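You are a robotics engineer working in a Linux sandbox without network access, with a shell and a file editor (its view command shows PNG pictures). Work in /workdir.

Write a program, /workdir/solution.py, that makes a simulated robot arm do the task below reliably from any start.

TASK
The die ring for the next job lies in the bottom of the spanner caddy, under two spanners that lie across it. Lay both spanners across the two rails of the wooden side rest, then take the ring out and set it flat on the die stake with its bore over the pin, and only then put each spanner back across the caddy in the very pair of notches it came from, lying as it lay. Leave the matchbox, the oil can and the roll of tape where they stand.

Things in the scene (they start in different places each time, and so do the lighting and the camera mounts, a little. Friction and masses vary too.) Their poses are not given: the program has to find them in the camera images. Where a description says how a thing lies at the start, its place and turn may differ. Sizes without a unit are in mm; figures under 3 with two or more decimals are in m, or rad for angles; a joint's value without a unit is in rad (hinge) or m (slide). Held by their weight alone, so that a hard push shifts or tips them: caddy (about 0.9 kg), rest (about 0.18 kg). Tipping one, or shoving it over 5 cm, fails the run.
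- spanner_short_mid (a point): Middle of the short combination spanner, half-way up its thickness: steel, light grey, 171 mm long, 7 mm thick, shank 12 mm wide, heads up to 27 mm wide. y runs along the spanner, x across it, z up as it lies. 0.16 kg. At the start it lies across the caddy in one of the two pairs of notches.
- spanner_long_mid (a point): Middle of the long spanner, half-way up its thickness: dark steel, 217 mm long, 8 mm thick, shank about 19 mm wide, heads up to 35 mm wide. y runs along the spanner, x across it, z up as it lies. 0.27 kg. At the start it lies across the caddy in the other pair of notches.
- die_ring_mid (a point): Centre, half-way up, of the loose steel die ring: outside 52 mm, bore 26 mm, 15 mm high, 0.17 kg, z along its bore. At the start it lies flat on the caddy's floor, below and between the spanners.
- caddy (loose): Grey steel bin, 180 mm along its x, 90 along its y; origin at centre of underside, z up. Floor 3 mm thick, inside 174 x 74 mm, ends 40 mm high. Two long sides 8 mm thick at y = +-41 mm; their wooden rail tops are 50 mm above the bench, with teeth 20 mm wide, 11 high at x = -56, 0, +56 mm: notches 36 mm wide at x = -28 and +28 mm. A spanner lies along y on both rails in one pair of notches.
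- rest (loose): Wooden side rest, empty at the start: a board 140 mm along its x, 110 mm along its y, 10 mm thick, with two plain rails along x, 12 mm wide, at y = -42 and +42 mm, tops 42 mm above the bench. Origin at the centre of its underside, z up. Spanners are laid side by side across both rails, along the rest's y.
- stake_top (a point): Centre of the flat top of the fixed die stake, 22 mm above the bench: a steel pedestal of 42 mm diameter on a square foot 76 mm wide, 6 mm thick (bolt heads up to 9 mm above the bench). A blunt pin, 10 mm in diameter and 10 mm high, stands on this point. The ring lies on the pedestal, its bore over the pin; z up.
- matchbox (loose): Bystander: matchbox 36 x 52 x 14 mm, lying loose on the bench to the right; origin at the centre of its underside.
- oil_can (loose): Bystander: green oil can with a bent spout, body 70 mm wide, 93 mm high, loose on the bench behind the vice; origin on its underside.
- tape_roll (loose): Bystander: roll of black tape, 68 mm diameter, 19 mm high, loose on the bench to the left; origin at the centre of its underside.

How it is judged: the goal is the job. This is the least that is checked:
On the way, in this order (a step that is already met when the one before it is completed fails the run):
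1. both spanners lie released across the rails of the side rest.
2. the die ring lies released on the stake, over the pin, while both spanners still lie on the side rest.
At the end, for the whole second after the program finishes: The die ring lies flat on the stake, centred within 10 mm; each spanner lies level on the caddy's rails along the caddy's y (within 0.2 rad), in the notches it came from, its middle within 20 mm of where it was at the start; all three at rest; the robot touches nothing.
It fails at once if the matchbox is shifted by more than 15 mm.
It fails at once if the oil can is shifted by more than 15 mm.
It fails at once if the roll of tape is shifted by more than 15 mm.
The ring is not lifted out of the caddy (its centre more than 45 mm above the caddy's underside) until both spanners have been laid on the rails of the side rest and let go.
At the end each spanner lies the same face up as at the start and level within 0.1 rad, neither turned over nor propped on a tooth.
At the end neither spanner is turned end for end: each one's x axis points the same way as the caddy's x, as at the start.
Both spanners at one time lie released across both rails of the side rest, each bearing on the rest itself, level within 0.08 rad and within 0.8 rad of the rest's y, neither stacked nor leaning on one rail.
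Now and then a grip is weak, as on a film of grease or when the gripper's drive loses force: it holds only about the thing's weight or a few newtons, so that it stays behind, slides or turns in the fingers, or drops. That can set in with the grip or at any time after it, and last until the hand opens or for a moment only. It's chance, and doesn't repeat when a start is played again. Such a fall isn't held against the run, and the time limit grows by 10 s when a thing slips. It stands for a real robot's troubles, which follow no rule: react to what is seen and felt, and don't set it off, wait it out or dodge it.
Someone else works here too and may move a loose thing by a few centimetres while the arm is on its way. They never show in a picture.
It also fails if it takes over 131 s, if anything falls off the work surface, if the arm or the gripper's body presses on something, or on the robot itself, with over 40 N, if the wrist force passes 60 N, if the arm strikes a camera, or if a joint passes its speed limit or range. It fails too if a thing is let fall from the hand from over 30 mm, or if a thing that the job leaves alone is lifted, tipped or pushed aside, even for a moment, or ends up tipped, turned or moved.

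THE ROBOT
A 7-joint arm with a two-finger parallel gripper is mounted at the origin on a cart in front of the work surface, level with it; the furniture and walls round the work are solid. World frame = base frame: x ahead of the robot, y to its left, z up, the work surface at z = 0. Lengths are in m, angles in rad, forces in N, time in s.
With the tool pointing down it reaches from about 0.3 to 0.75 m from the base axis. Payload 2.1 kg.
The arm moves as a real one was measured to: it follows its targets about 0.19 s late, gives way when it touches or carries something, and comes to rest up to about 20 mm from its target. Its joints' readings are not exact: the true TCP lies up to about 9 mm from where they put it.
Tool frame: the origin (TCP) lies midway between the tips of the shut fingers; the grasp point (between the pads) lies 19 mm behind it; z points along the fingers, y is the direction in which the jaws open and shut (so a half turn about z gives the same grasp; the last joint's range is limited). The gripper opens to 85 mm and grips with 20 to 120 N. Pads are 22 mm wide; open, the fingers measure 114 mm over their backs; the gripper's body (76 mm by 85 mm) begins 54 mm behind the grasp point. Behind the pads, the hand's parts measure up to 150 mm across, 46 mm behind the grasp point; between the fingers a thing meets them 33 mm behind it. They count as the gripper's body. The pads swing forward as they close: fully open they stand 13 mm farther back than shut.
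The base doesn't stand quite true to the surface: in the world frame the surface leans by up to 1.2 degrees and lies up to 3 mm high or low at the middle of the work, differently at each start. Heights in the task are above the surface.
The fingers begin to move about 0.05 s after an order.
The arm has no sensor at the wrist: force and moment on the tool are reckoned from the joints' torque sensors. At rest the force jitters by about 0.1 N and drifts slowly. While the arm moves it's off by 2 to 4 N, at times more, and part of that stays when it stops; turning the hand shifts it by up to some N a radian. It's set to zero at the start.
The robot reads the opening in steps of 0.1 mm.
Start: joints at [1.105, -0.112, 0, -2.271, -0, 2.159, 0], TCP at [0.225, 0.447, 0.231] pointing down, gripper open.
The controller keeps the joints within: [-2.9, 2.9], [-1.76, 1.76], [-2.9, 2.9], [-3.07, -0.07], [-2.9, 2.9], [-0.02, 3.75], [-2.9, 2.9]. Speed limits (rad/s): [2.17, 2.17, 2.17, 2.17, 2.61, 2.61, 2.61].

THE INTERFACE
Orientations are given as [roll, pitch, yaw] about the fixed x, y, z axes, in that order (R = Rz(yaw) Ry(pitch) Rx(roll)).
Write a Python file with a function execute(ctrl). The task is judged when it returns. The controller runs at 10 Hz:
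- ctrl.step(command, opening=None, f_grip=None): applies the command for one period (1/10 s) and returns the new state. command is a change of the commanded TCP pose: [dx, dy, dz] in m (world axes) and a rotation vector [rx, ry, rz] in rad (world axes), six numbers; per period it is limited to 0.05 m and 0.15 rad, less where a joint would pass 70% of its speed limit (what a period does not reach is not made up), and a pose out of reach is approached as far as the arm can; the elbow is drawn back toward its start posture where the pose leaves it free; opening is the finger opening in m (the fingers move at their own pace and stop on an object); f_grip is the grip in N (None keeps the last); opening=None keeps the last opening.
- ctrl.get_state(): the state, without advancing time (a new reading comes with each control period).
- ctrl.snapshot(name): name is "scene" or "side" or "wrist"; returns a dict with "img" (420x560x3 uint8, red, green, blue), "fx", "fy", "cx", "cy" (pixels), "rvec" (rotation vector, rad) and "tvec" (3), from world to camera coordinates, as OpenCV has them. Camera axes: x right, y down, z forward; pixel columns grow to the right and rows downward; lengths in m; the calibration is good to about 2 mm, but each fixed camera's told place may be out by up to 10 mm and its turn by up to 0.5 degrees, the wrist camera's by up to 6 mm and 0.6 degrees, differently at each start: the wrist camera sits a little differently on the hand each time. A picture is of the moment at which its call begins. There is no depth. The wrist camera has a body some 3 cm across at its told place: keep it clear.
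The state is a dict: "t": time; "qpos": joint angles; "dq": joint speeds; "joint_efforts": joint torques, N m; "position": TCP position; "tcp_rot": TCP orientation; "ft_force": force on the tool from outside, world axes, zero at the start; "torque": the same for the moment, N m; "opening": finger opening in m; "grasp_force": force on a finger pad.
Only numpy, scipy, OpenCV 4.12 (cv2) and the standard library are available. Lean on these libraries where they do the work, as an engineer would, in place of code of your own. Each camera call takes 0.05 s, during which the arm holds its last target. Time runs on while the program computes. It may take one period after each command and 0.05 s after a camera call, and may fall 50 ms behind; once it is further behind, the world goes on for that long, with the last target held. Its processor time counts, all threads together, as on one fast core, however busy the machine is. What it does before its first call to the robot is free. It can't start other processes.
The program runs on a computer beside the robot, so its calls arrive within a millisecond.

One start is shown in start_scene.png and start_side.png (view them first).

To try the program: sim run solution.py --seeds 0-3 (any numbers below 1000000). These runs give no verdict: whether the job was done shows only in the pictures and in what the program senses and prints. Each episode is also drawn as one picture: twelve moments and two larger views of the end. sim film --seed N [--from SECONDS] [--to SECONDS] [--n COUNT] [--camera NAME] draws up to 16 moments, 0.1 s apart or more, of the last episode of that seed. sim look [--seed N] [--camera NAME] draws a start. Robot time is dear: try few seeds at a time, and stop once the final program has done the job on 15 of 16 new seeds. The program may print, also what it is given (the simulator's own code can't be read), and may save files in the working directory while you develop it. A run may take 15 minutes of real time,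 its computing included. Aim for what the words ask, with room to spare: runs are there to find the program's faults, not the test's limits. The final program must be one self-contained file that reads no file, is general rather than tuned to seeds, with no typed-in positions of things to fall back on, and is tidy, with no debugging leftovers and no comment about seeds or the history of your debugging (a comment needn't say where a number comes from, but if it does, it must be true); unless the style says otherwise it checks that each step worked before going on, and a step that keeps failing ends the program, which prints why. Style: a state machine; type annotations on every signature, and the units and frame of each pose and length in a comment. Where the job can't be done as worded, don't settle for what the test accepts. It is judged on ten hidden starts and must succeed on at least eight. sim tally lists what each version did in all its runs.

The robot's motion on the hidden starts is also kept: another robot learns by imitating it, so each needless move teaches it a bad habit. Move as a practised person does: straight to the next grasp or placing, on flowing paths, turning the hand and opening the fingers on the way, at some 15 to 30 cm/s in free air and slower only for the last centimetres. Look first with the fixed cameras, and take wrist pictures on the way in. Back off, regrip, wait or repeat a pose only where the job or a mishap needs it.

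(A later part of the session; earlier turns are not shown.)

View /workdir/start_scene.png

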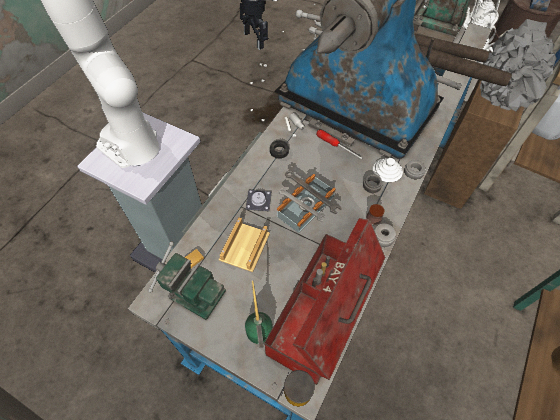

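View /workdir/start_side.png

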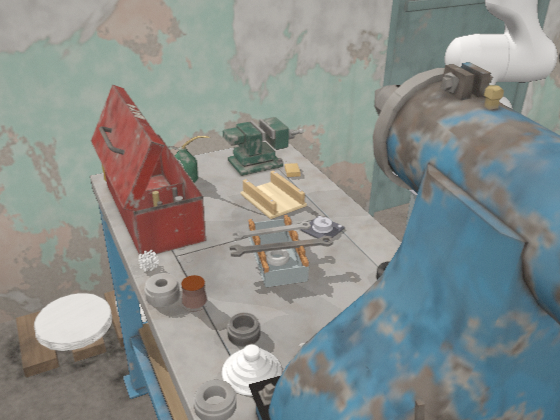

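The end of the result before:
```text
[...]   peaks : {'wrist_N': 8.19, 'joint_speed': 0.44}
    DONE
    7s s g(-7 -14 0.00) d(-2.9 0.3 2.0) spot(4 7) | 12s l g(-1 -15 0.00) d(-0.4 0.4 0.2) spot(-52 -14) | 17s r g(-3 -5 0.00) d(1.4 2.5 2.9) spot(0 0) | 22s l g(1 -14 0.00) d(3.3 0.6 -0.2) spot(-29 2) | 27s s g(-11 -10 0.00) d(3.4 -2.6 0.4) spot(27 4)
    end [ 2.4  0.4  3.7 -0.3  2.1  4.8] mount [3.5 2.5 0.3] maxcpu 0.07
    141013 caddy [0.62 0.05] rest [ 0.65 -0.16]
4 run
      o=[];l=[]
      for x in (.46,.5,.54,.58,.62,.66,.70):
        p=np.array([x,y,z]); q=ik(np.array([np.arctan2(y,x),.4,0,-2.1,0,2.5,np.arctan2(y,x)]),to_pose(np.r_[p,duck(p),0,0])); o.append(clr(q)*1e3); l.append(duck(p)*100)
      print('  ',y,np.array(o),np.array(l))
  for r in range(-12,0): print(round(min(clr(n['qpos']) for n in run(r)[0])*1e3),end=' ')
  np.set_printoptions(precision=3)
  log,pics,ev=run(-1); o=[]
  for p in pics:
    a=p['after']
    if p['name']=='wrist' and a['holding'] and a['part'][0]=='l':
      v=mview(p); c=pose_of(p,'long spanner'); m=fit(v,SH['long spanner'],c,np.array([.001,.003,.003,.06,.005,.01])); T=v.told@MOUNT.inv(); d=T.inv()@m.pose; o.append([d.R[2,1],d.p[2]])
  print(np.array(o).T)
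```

```bash
cd /workdir && md5sum solution.py && sim run solution.py --seeds 200-207 | sed 's/(forces smoothed.*limit)//' | grep -v printed:
```

```text
f9a8aac679014e3a00ea3cf5b88219b0  solution.py
seed 200: ran (31.54 s, 0.19 s of it while the program computed)
  peaks : {'wrist_N': 9.14, 'joint_speed': 0.31}
    done: the ring is on the stake and both spanners are back in their notches
seed 201: ran (29.24 s, 0.19 s of it while the program computed)
  peaks : {'wrist_N': 7.87, 'joint_speed': 0.41}
    done: the ring is on the stake and both spanners are back in their notches
seed 202: ran (33.41 s, 0.16 s of it while the program computed)
  peaks : {'wrist_N': 7.2, 'joint_speed': 0.37}
    done: the ring is on the stake and both spanners are back in their notches
seed 203: ran (30.54 s, 0.19 s of it while the program computed)
  peaks : {'wrist_N': 8.52, 'joint_speed': 0.34}; upsets: ['rest was moved 23 mm at 5.0 s']
    done: the ring is on the stake and both spanners are back in their notches
seed 204: ran (30.36 s, 0.16 s of it while the program computed)
  peaks : {'wrist_N': 10.42, 'joint_speed': 0.39}
    done: the ring is on the stake and both spanners are back in their notches
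seed 205: ran (30.17 s, 0.12 s of it while the program computed)
  peaks : {'wrist_N': 10.24, 'joint_speed': 0.28}; upsets: ['rest was moved 21 mm at 5.3 s']
    done: the ring is on the stake and both spanners are back in their notches
seed 206: ran (32.24 s, 0.14 s of it while the program computed)
  peaks : {'wrist_N': 10.1, 'joint_speed': 0.43}; upsets: ['rest was moved 22 mm at 5.4 s']
    done: the ring is on the stake and both spanners are back in their notches
seed 207: ran (29.55 s, 0.2 s of it while the program computed)
  peaks : {'wrist_N': 9.19, 'joint_speed': 0.44}; upsets: ['rest was moved 16 mm at 2.6 s']
    done: the ring is on the stake and both spanners are back in their notches
seed 200 drawn, picture: /workdir/pics/film_89_200.png
seed 201 drawn, picture: /workdir/pics/film_89_201.png
seed 202 drawn, picture: /workdir/pics/film_89_202.png
seed 203 drawn, picture: /workdir/pics/film_89_203.png
seed 204 drawn, picture: /workdir/pics/film_89_204.png
seed 205 drawn, picture: /workdir/pics/film_89_205.png
seed 206 drawn, picture: /workdir/pics/film_89_206.png
seed 207 drawn, picture: /workdir/pics/film_89_207.png
8 run
```

```bash
cd /workdir && sim run solution.py --seeds 208-215 | sed 's/(forces smoothed.*limit)//' | grep -v printed:; sim tally | tail -3
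```

```text
seed 208: ran (30.93 s, 0.13 s of it while the program computed)
  peaks : {'wrist_N': 9.62, 'joint_speed': 0.53}
    done: the ring is on the stake and both spanners are back in their notches
seed 209: ran (31.97 s, 0.12 s of it while the program computed)
  peaks : {'wrist_N': 10.46, 'joint_speed': 0.36}
    done: the ring is on the stake and both spanners are back in their notches
seed 210: ran (31.18 s, 0.18 s of it while the program computed)
  peaks : {'wrist_N': 9.23, 'joint_speed': 0.48}; upsets: ['rest was moved 23 mm at 2.7 s']
    done: the ring is on the stake and both spanners are back in their notches
seed 211: ran (30.42 s, 0.12 s of it while the program computed)
  peaks : {'wrist_N': 10.06, 'joint_speed': 0.41}; upsets: ['rest was moved 22 mm at 4.6 s']
    done: the ring is on the stake and both spanners are back in their notches
seed 212: ran (29.73 s, 0.18 s of it while the program computed)
  peaks : {'wrist_N': 9.15, 'joint_speed': 0.34}
    done: the ring is on the stake and both spanners are back in their notches
seed 213: ran (32.2 s, 0.15 s of it while the program computed)
  peaks : {'wrist_N': 10.4, 'joint_speed': 0.32}
    done: the ring is on the stake and both spanners are back in their notches
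seed 214: ran (30.4 s, 0.15 s of it while the program computed)
  peaks : {'wrist_N': 9.47, 'joint_speed': 0.4}; upsets: ['rest was moved 24 mm at 2.6 s']
    done: the ring is on the stake and both spanners are back in their notches
seed 215: ran (31.2 s, 0.2 s of it while the program computed)
  peaks : {'wrist_N': 7.95, 'joint_speed': 0.32}; upsets: ['rest was moved 25 mm at 3.1 s']
    done: the ring is on the stake and both spanners are back in their notches
seed 208 drawn, picture: /workdir/pics/film_97_208.png
seed 209 drawn, picture: /workdir/pics/film_97_209.png
seed 210 drawn, picture: /workdir/pics/film_97_210.png
seed 211 drawn, picture: /workdir/pics/film_97_211.png
seed 212 drawn, picture: /workdir/pics/film_97_212.png
seed 213 drawn, picture: /workdir/pics/film_97_213.png
seed 214 drawn, picture: /workdir/pics/film_97_214.png
seed 215 drawn, picture: /workdir/pics/film_97_215.png
8 run
version 19, dev.py: 1 runs, on seeds 105; peak wrist force 16 N, highest fall 0 mm, largest shift of a thing to be left alone 4 mm
version 20, dev.py: 4 runs, on seeds 6,23,25,105; peak wrist force 10 N, highest fall 1 mm, largest shift of a thing to be left alone 4 mm
version 21, solution.py as it stands: 16 runs, on seeds 200-215; peak wrist force 10 N, highest fall 2 mm, largest shift of a thing to be left alone 5 mm
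```

```bash
cd /workdir && cat > t40.py <<'E'
import cv2,glob,numpy as np
ims=[cv2.imread(glob.glob('pics/film_*_%d.png'%s)[0]) for s in range(200,216)]
def grid(t,c): return np.vstack([np.hstack(t[i:i+c]) for i in range(0,len(t),c)])
cv2.imwrite('a.png',grid([cv2.resize(im[675:1075,:600],(480,320)) for im in ims],4))
z=lambda a: cv2.resize(a[70:205,90:225],None,fx=1.9,fy=1.9,interpolation=cv2.INTER_CUBIC)
cv2.imwrite('b.png',grid([cv2.resize(im[825:1075,690:1040],None,fx=1.4,fy=1.4) for im in ims],4))
E
python3 t40.py; sim film --seed 200 --from 0 --to 31.5 --n 2 --camera scene; python3 -c "
import cv2,glob;print(cv2.imread(glob.glob('/workdir/pics/part_*_200.png')[0]).shape)"
```

View /workdir/a.png

View /workdir/b.png

```text
picture: /workdir/pics/part_7_200.png
(450, 1200, 3)
```

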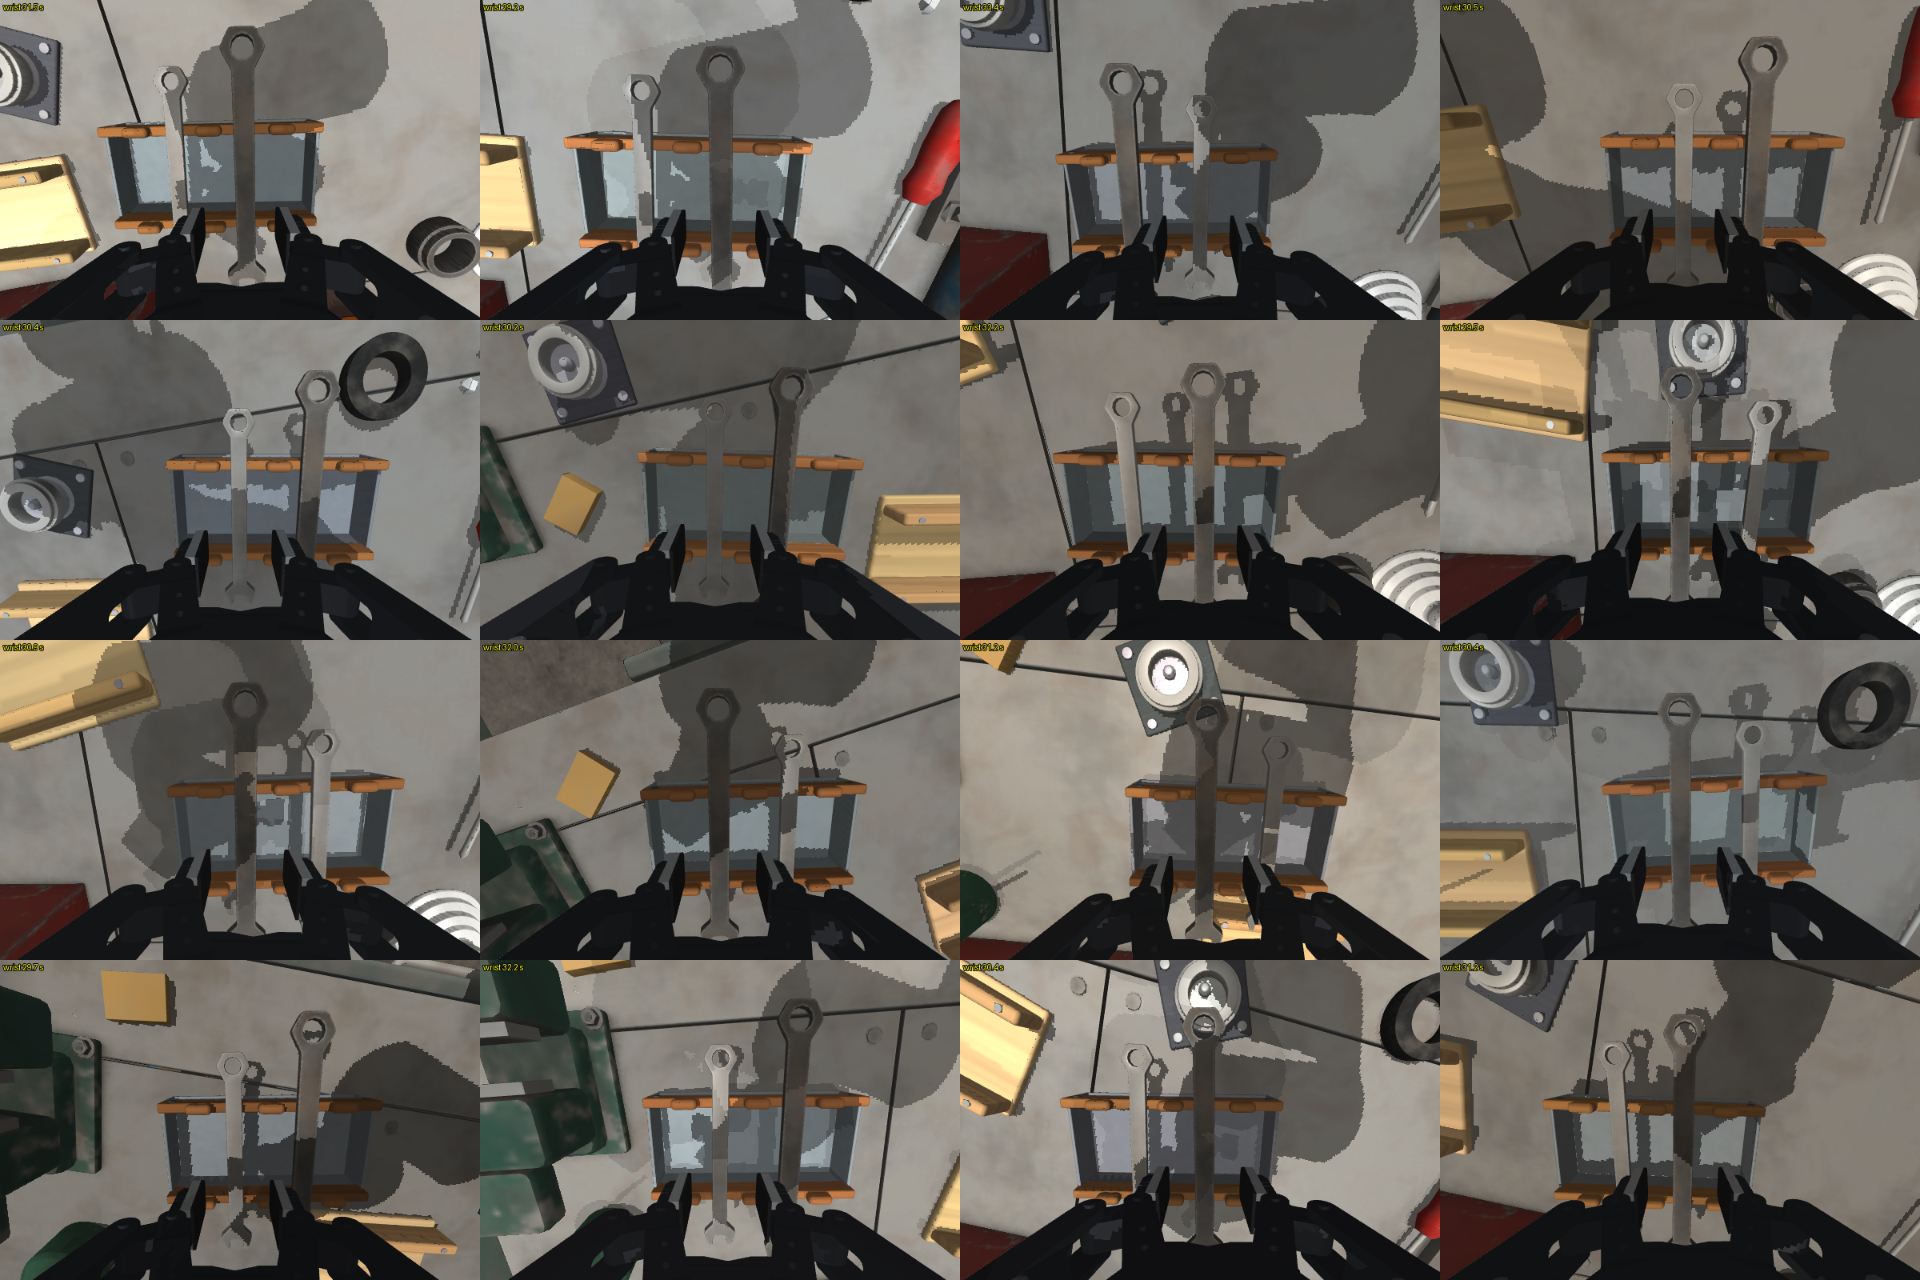

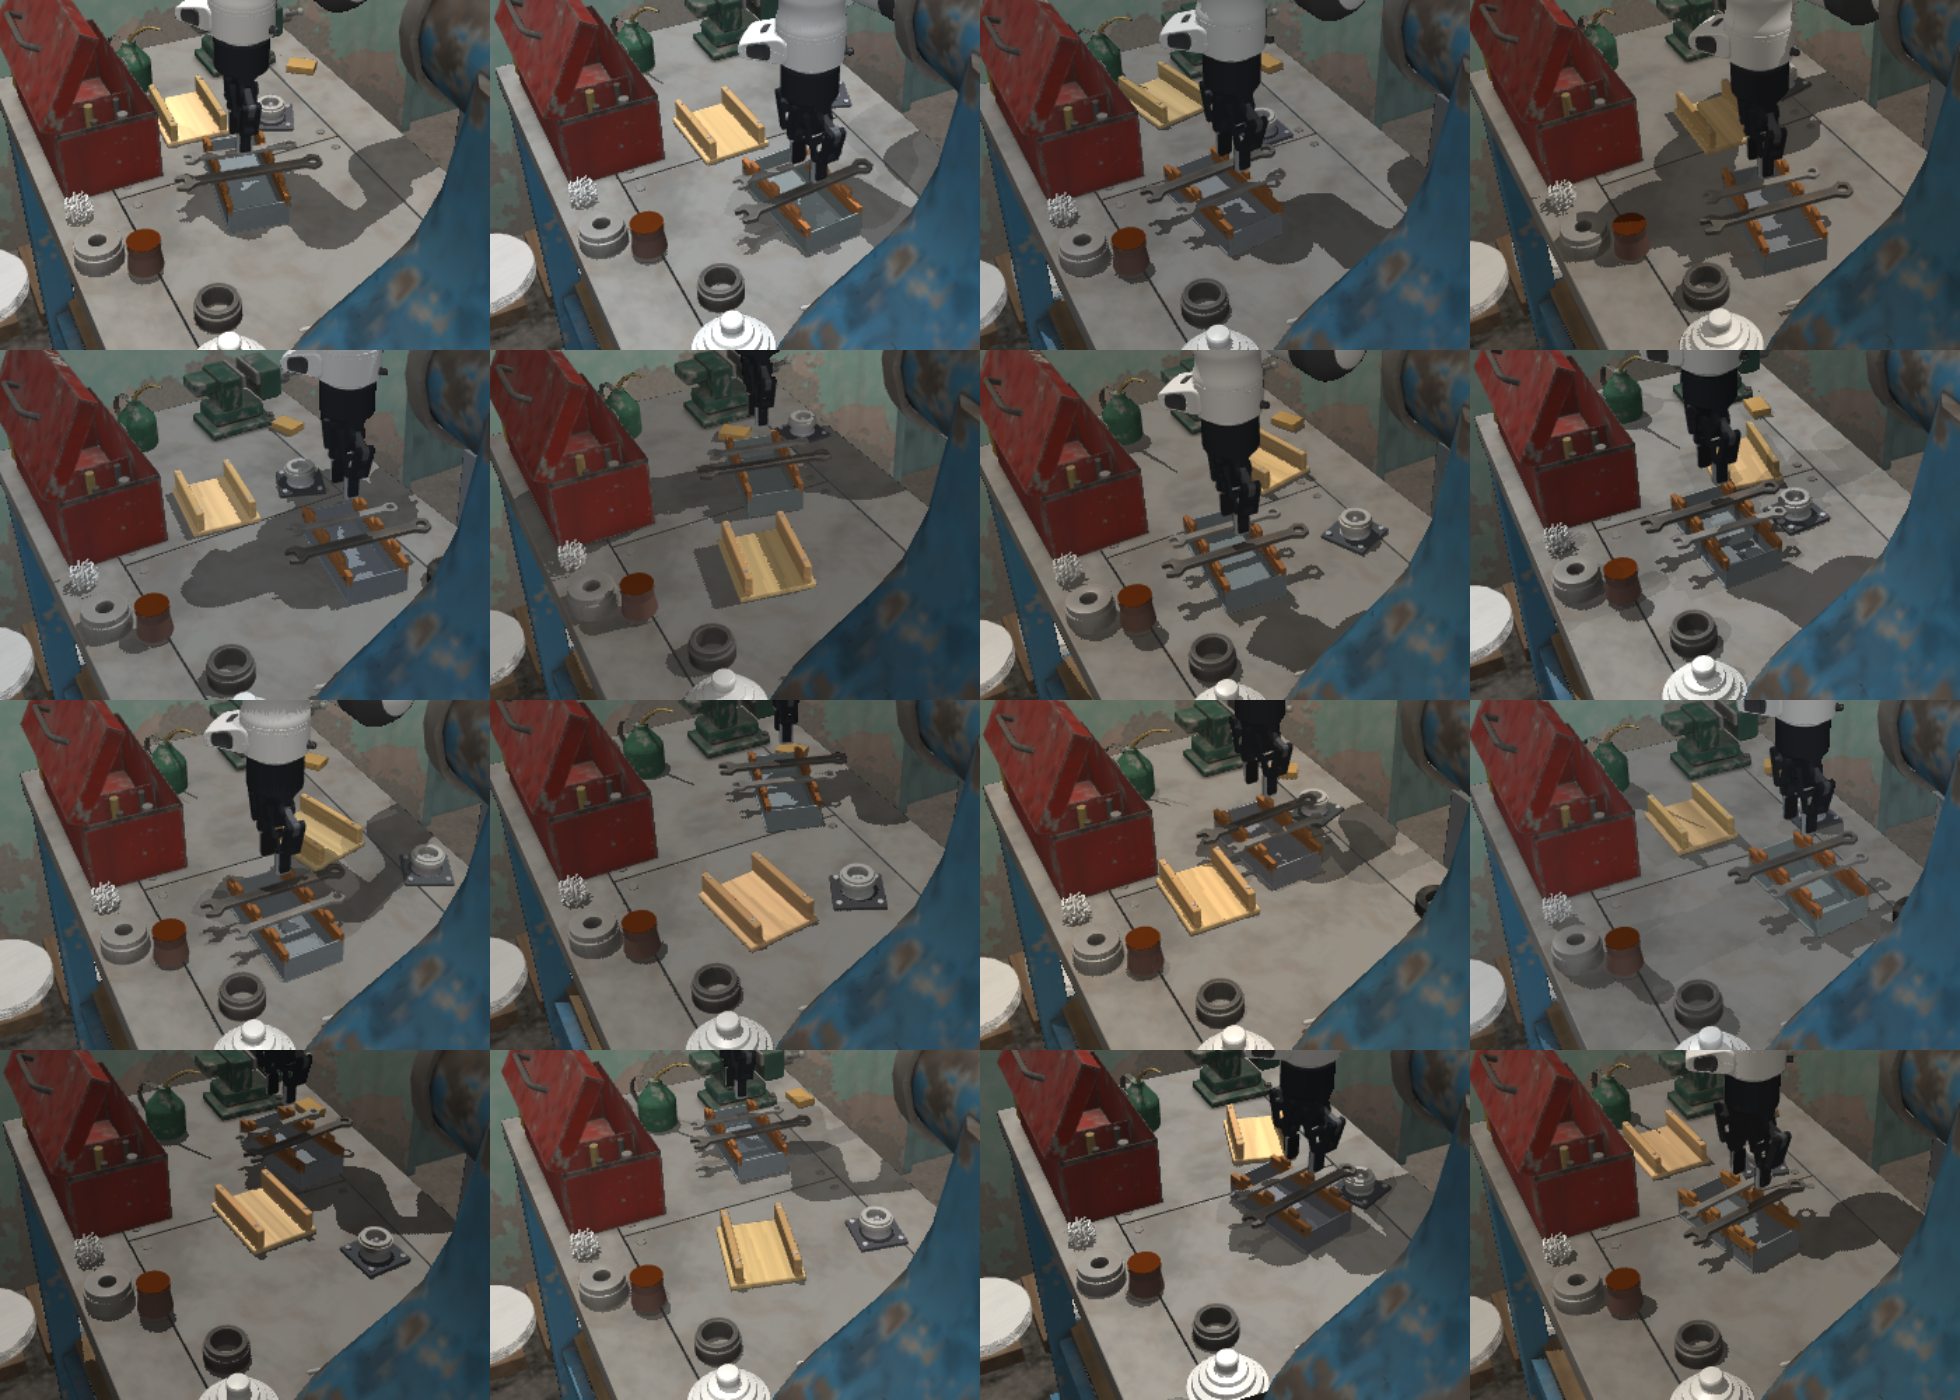

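```bash
cd /workdir && for s in 201 203; do sim film --seed $s --from 0 --to 28 --n 2 --camera scene; done; python3 -c "
import cv2,glob,numpy as np
o=[]
for s in (201,203):
    im=cv2.imread(sorted(glob.glob('pics/part_*_%d.png'%s))[-1]); o.append(np.hstack([cv2.resize(im[120:380,k+170:k+470],None,fx=2.5,fy=2.5,interpolation=cv2.INTER_CUBIC) for k in (0,600)]))
cv2.imwrite('a.png',np.vstack(o))"; md5sum solution.py; grep -nE "seed|open\(|pickle|^import|^from" solution.py; sim tally | sed -n 13,22p
```

View /workdir/a.png

```text
picture: /workdir/pics/part_8_201.png
picture: /workdir/pics/part_9_203.png
f9a8aac679014e3a00ea3cf5b88219b0  solution.py
11:from __future__ import annotations
13:import copy
14:import itertools
15:from collections import Counter, deque
16:from dataclasses import dataclass, replace
17:from enum import Enum, auto
18:from typing import Any, Callable, Iterable, Sequence
20:import cv2
21:import numpy as np
22:from numpy.lib.stride_tricks import sliding_window_view
23:from scipy.spatial import cKDTree
24:from scipy.spatial.transform import Rotation
version 21, solution.py as it stands: 16 runs, on seeds 200-215; peak wrist force 10 N, highest fall 2 mm, largest shift of a thing to be left alone 5 mm
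```

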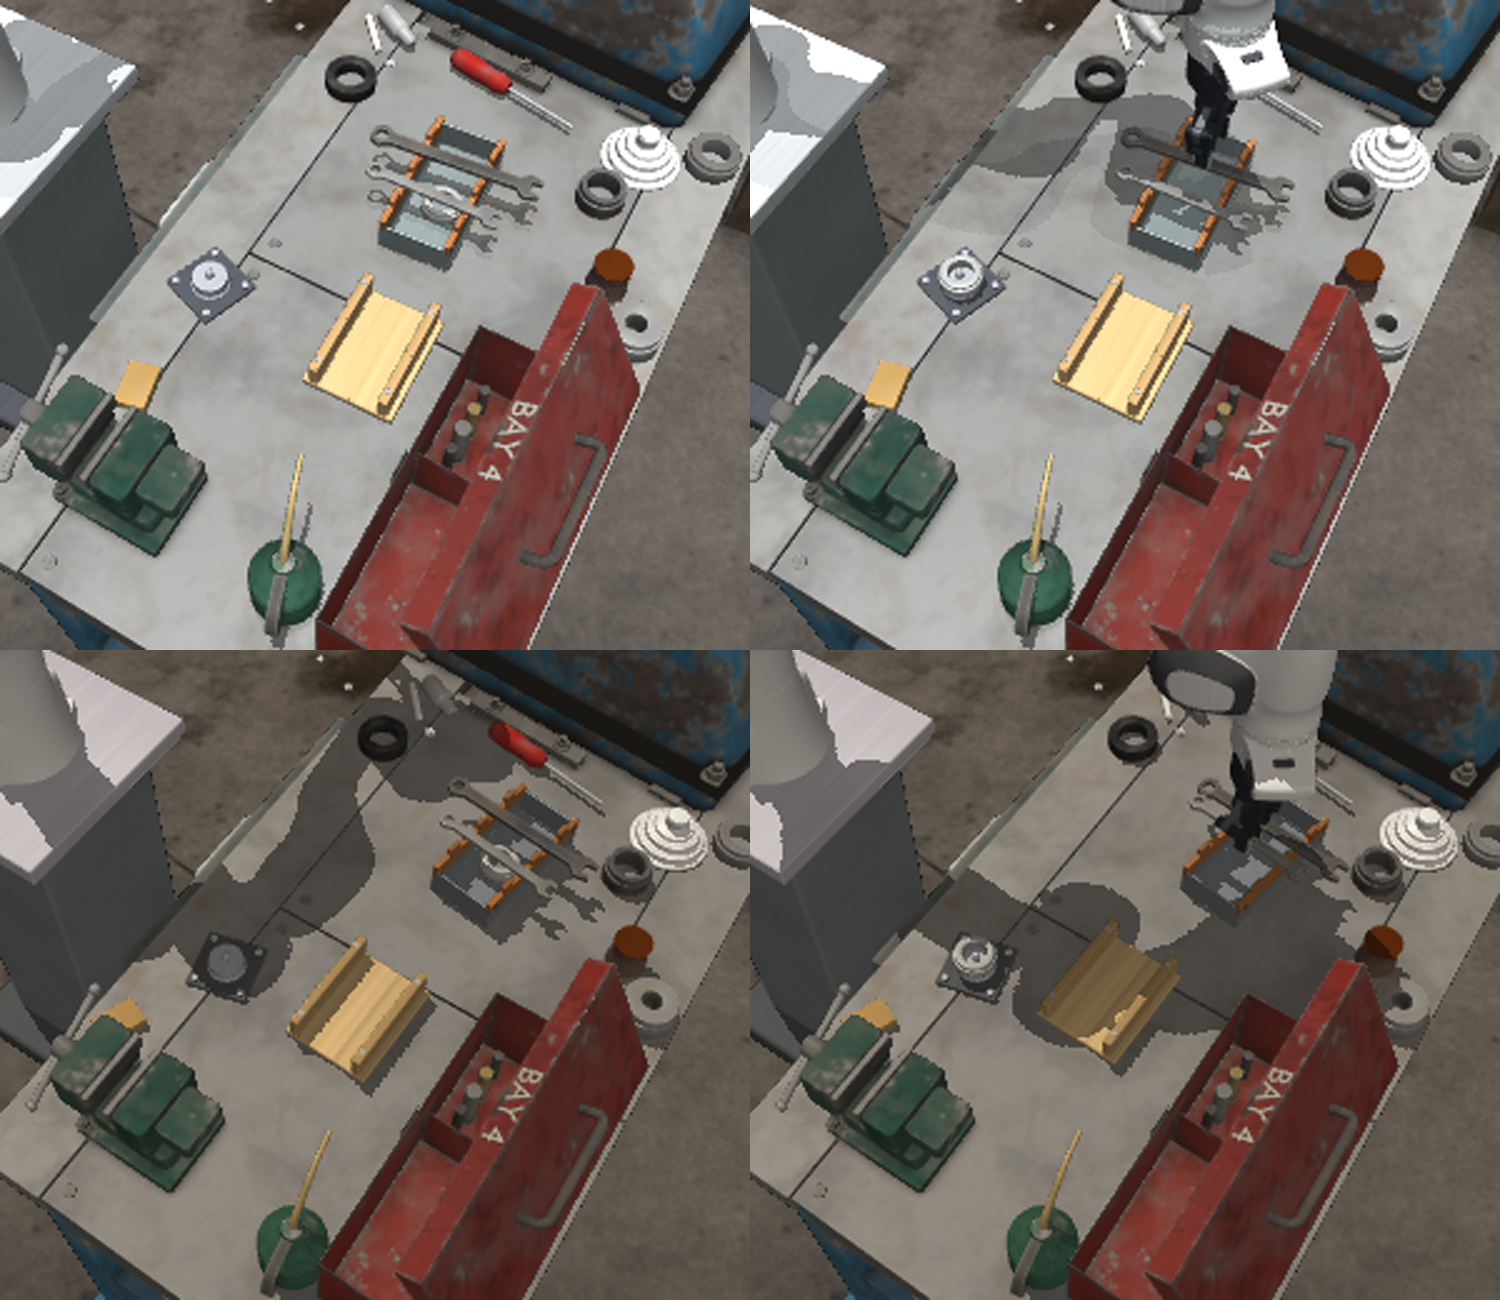

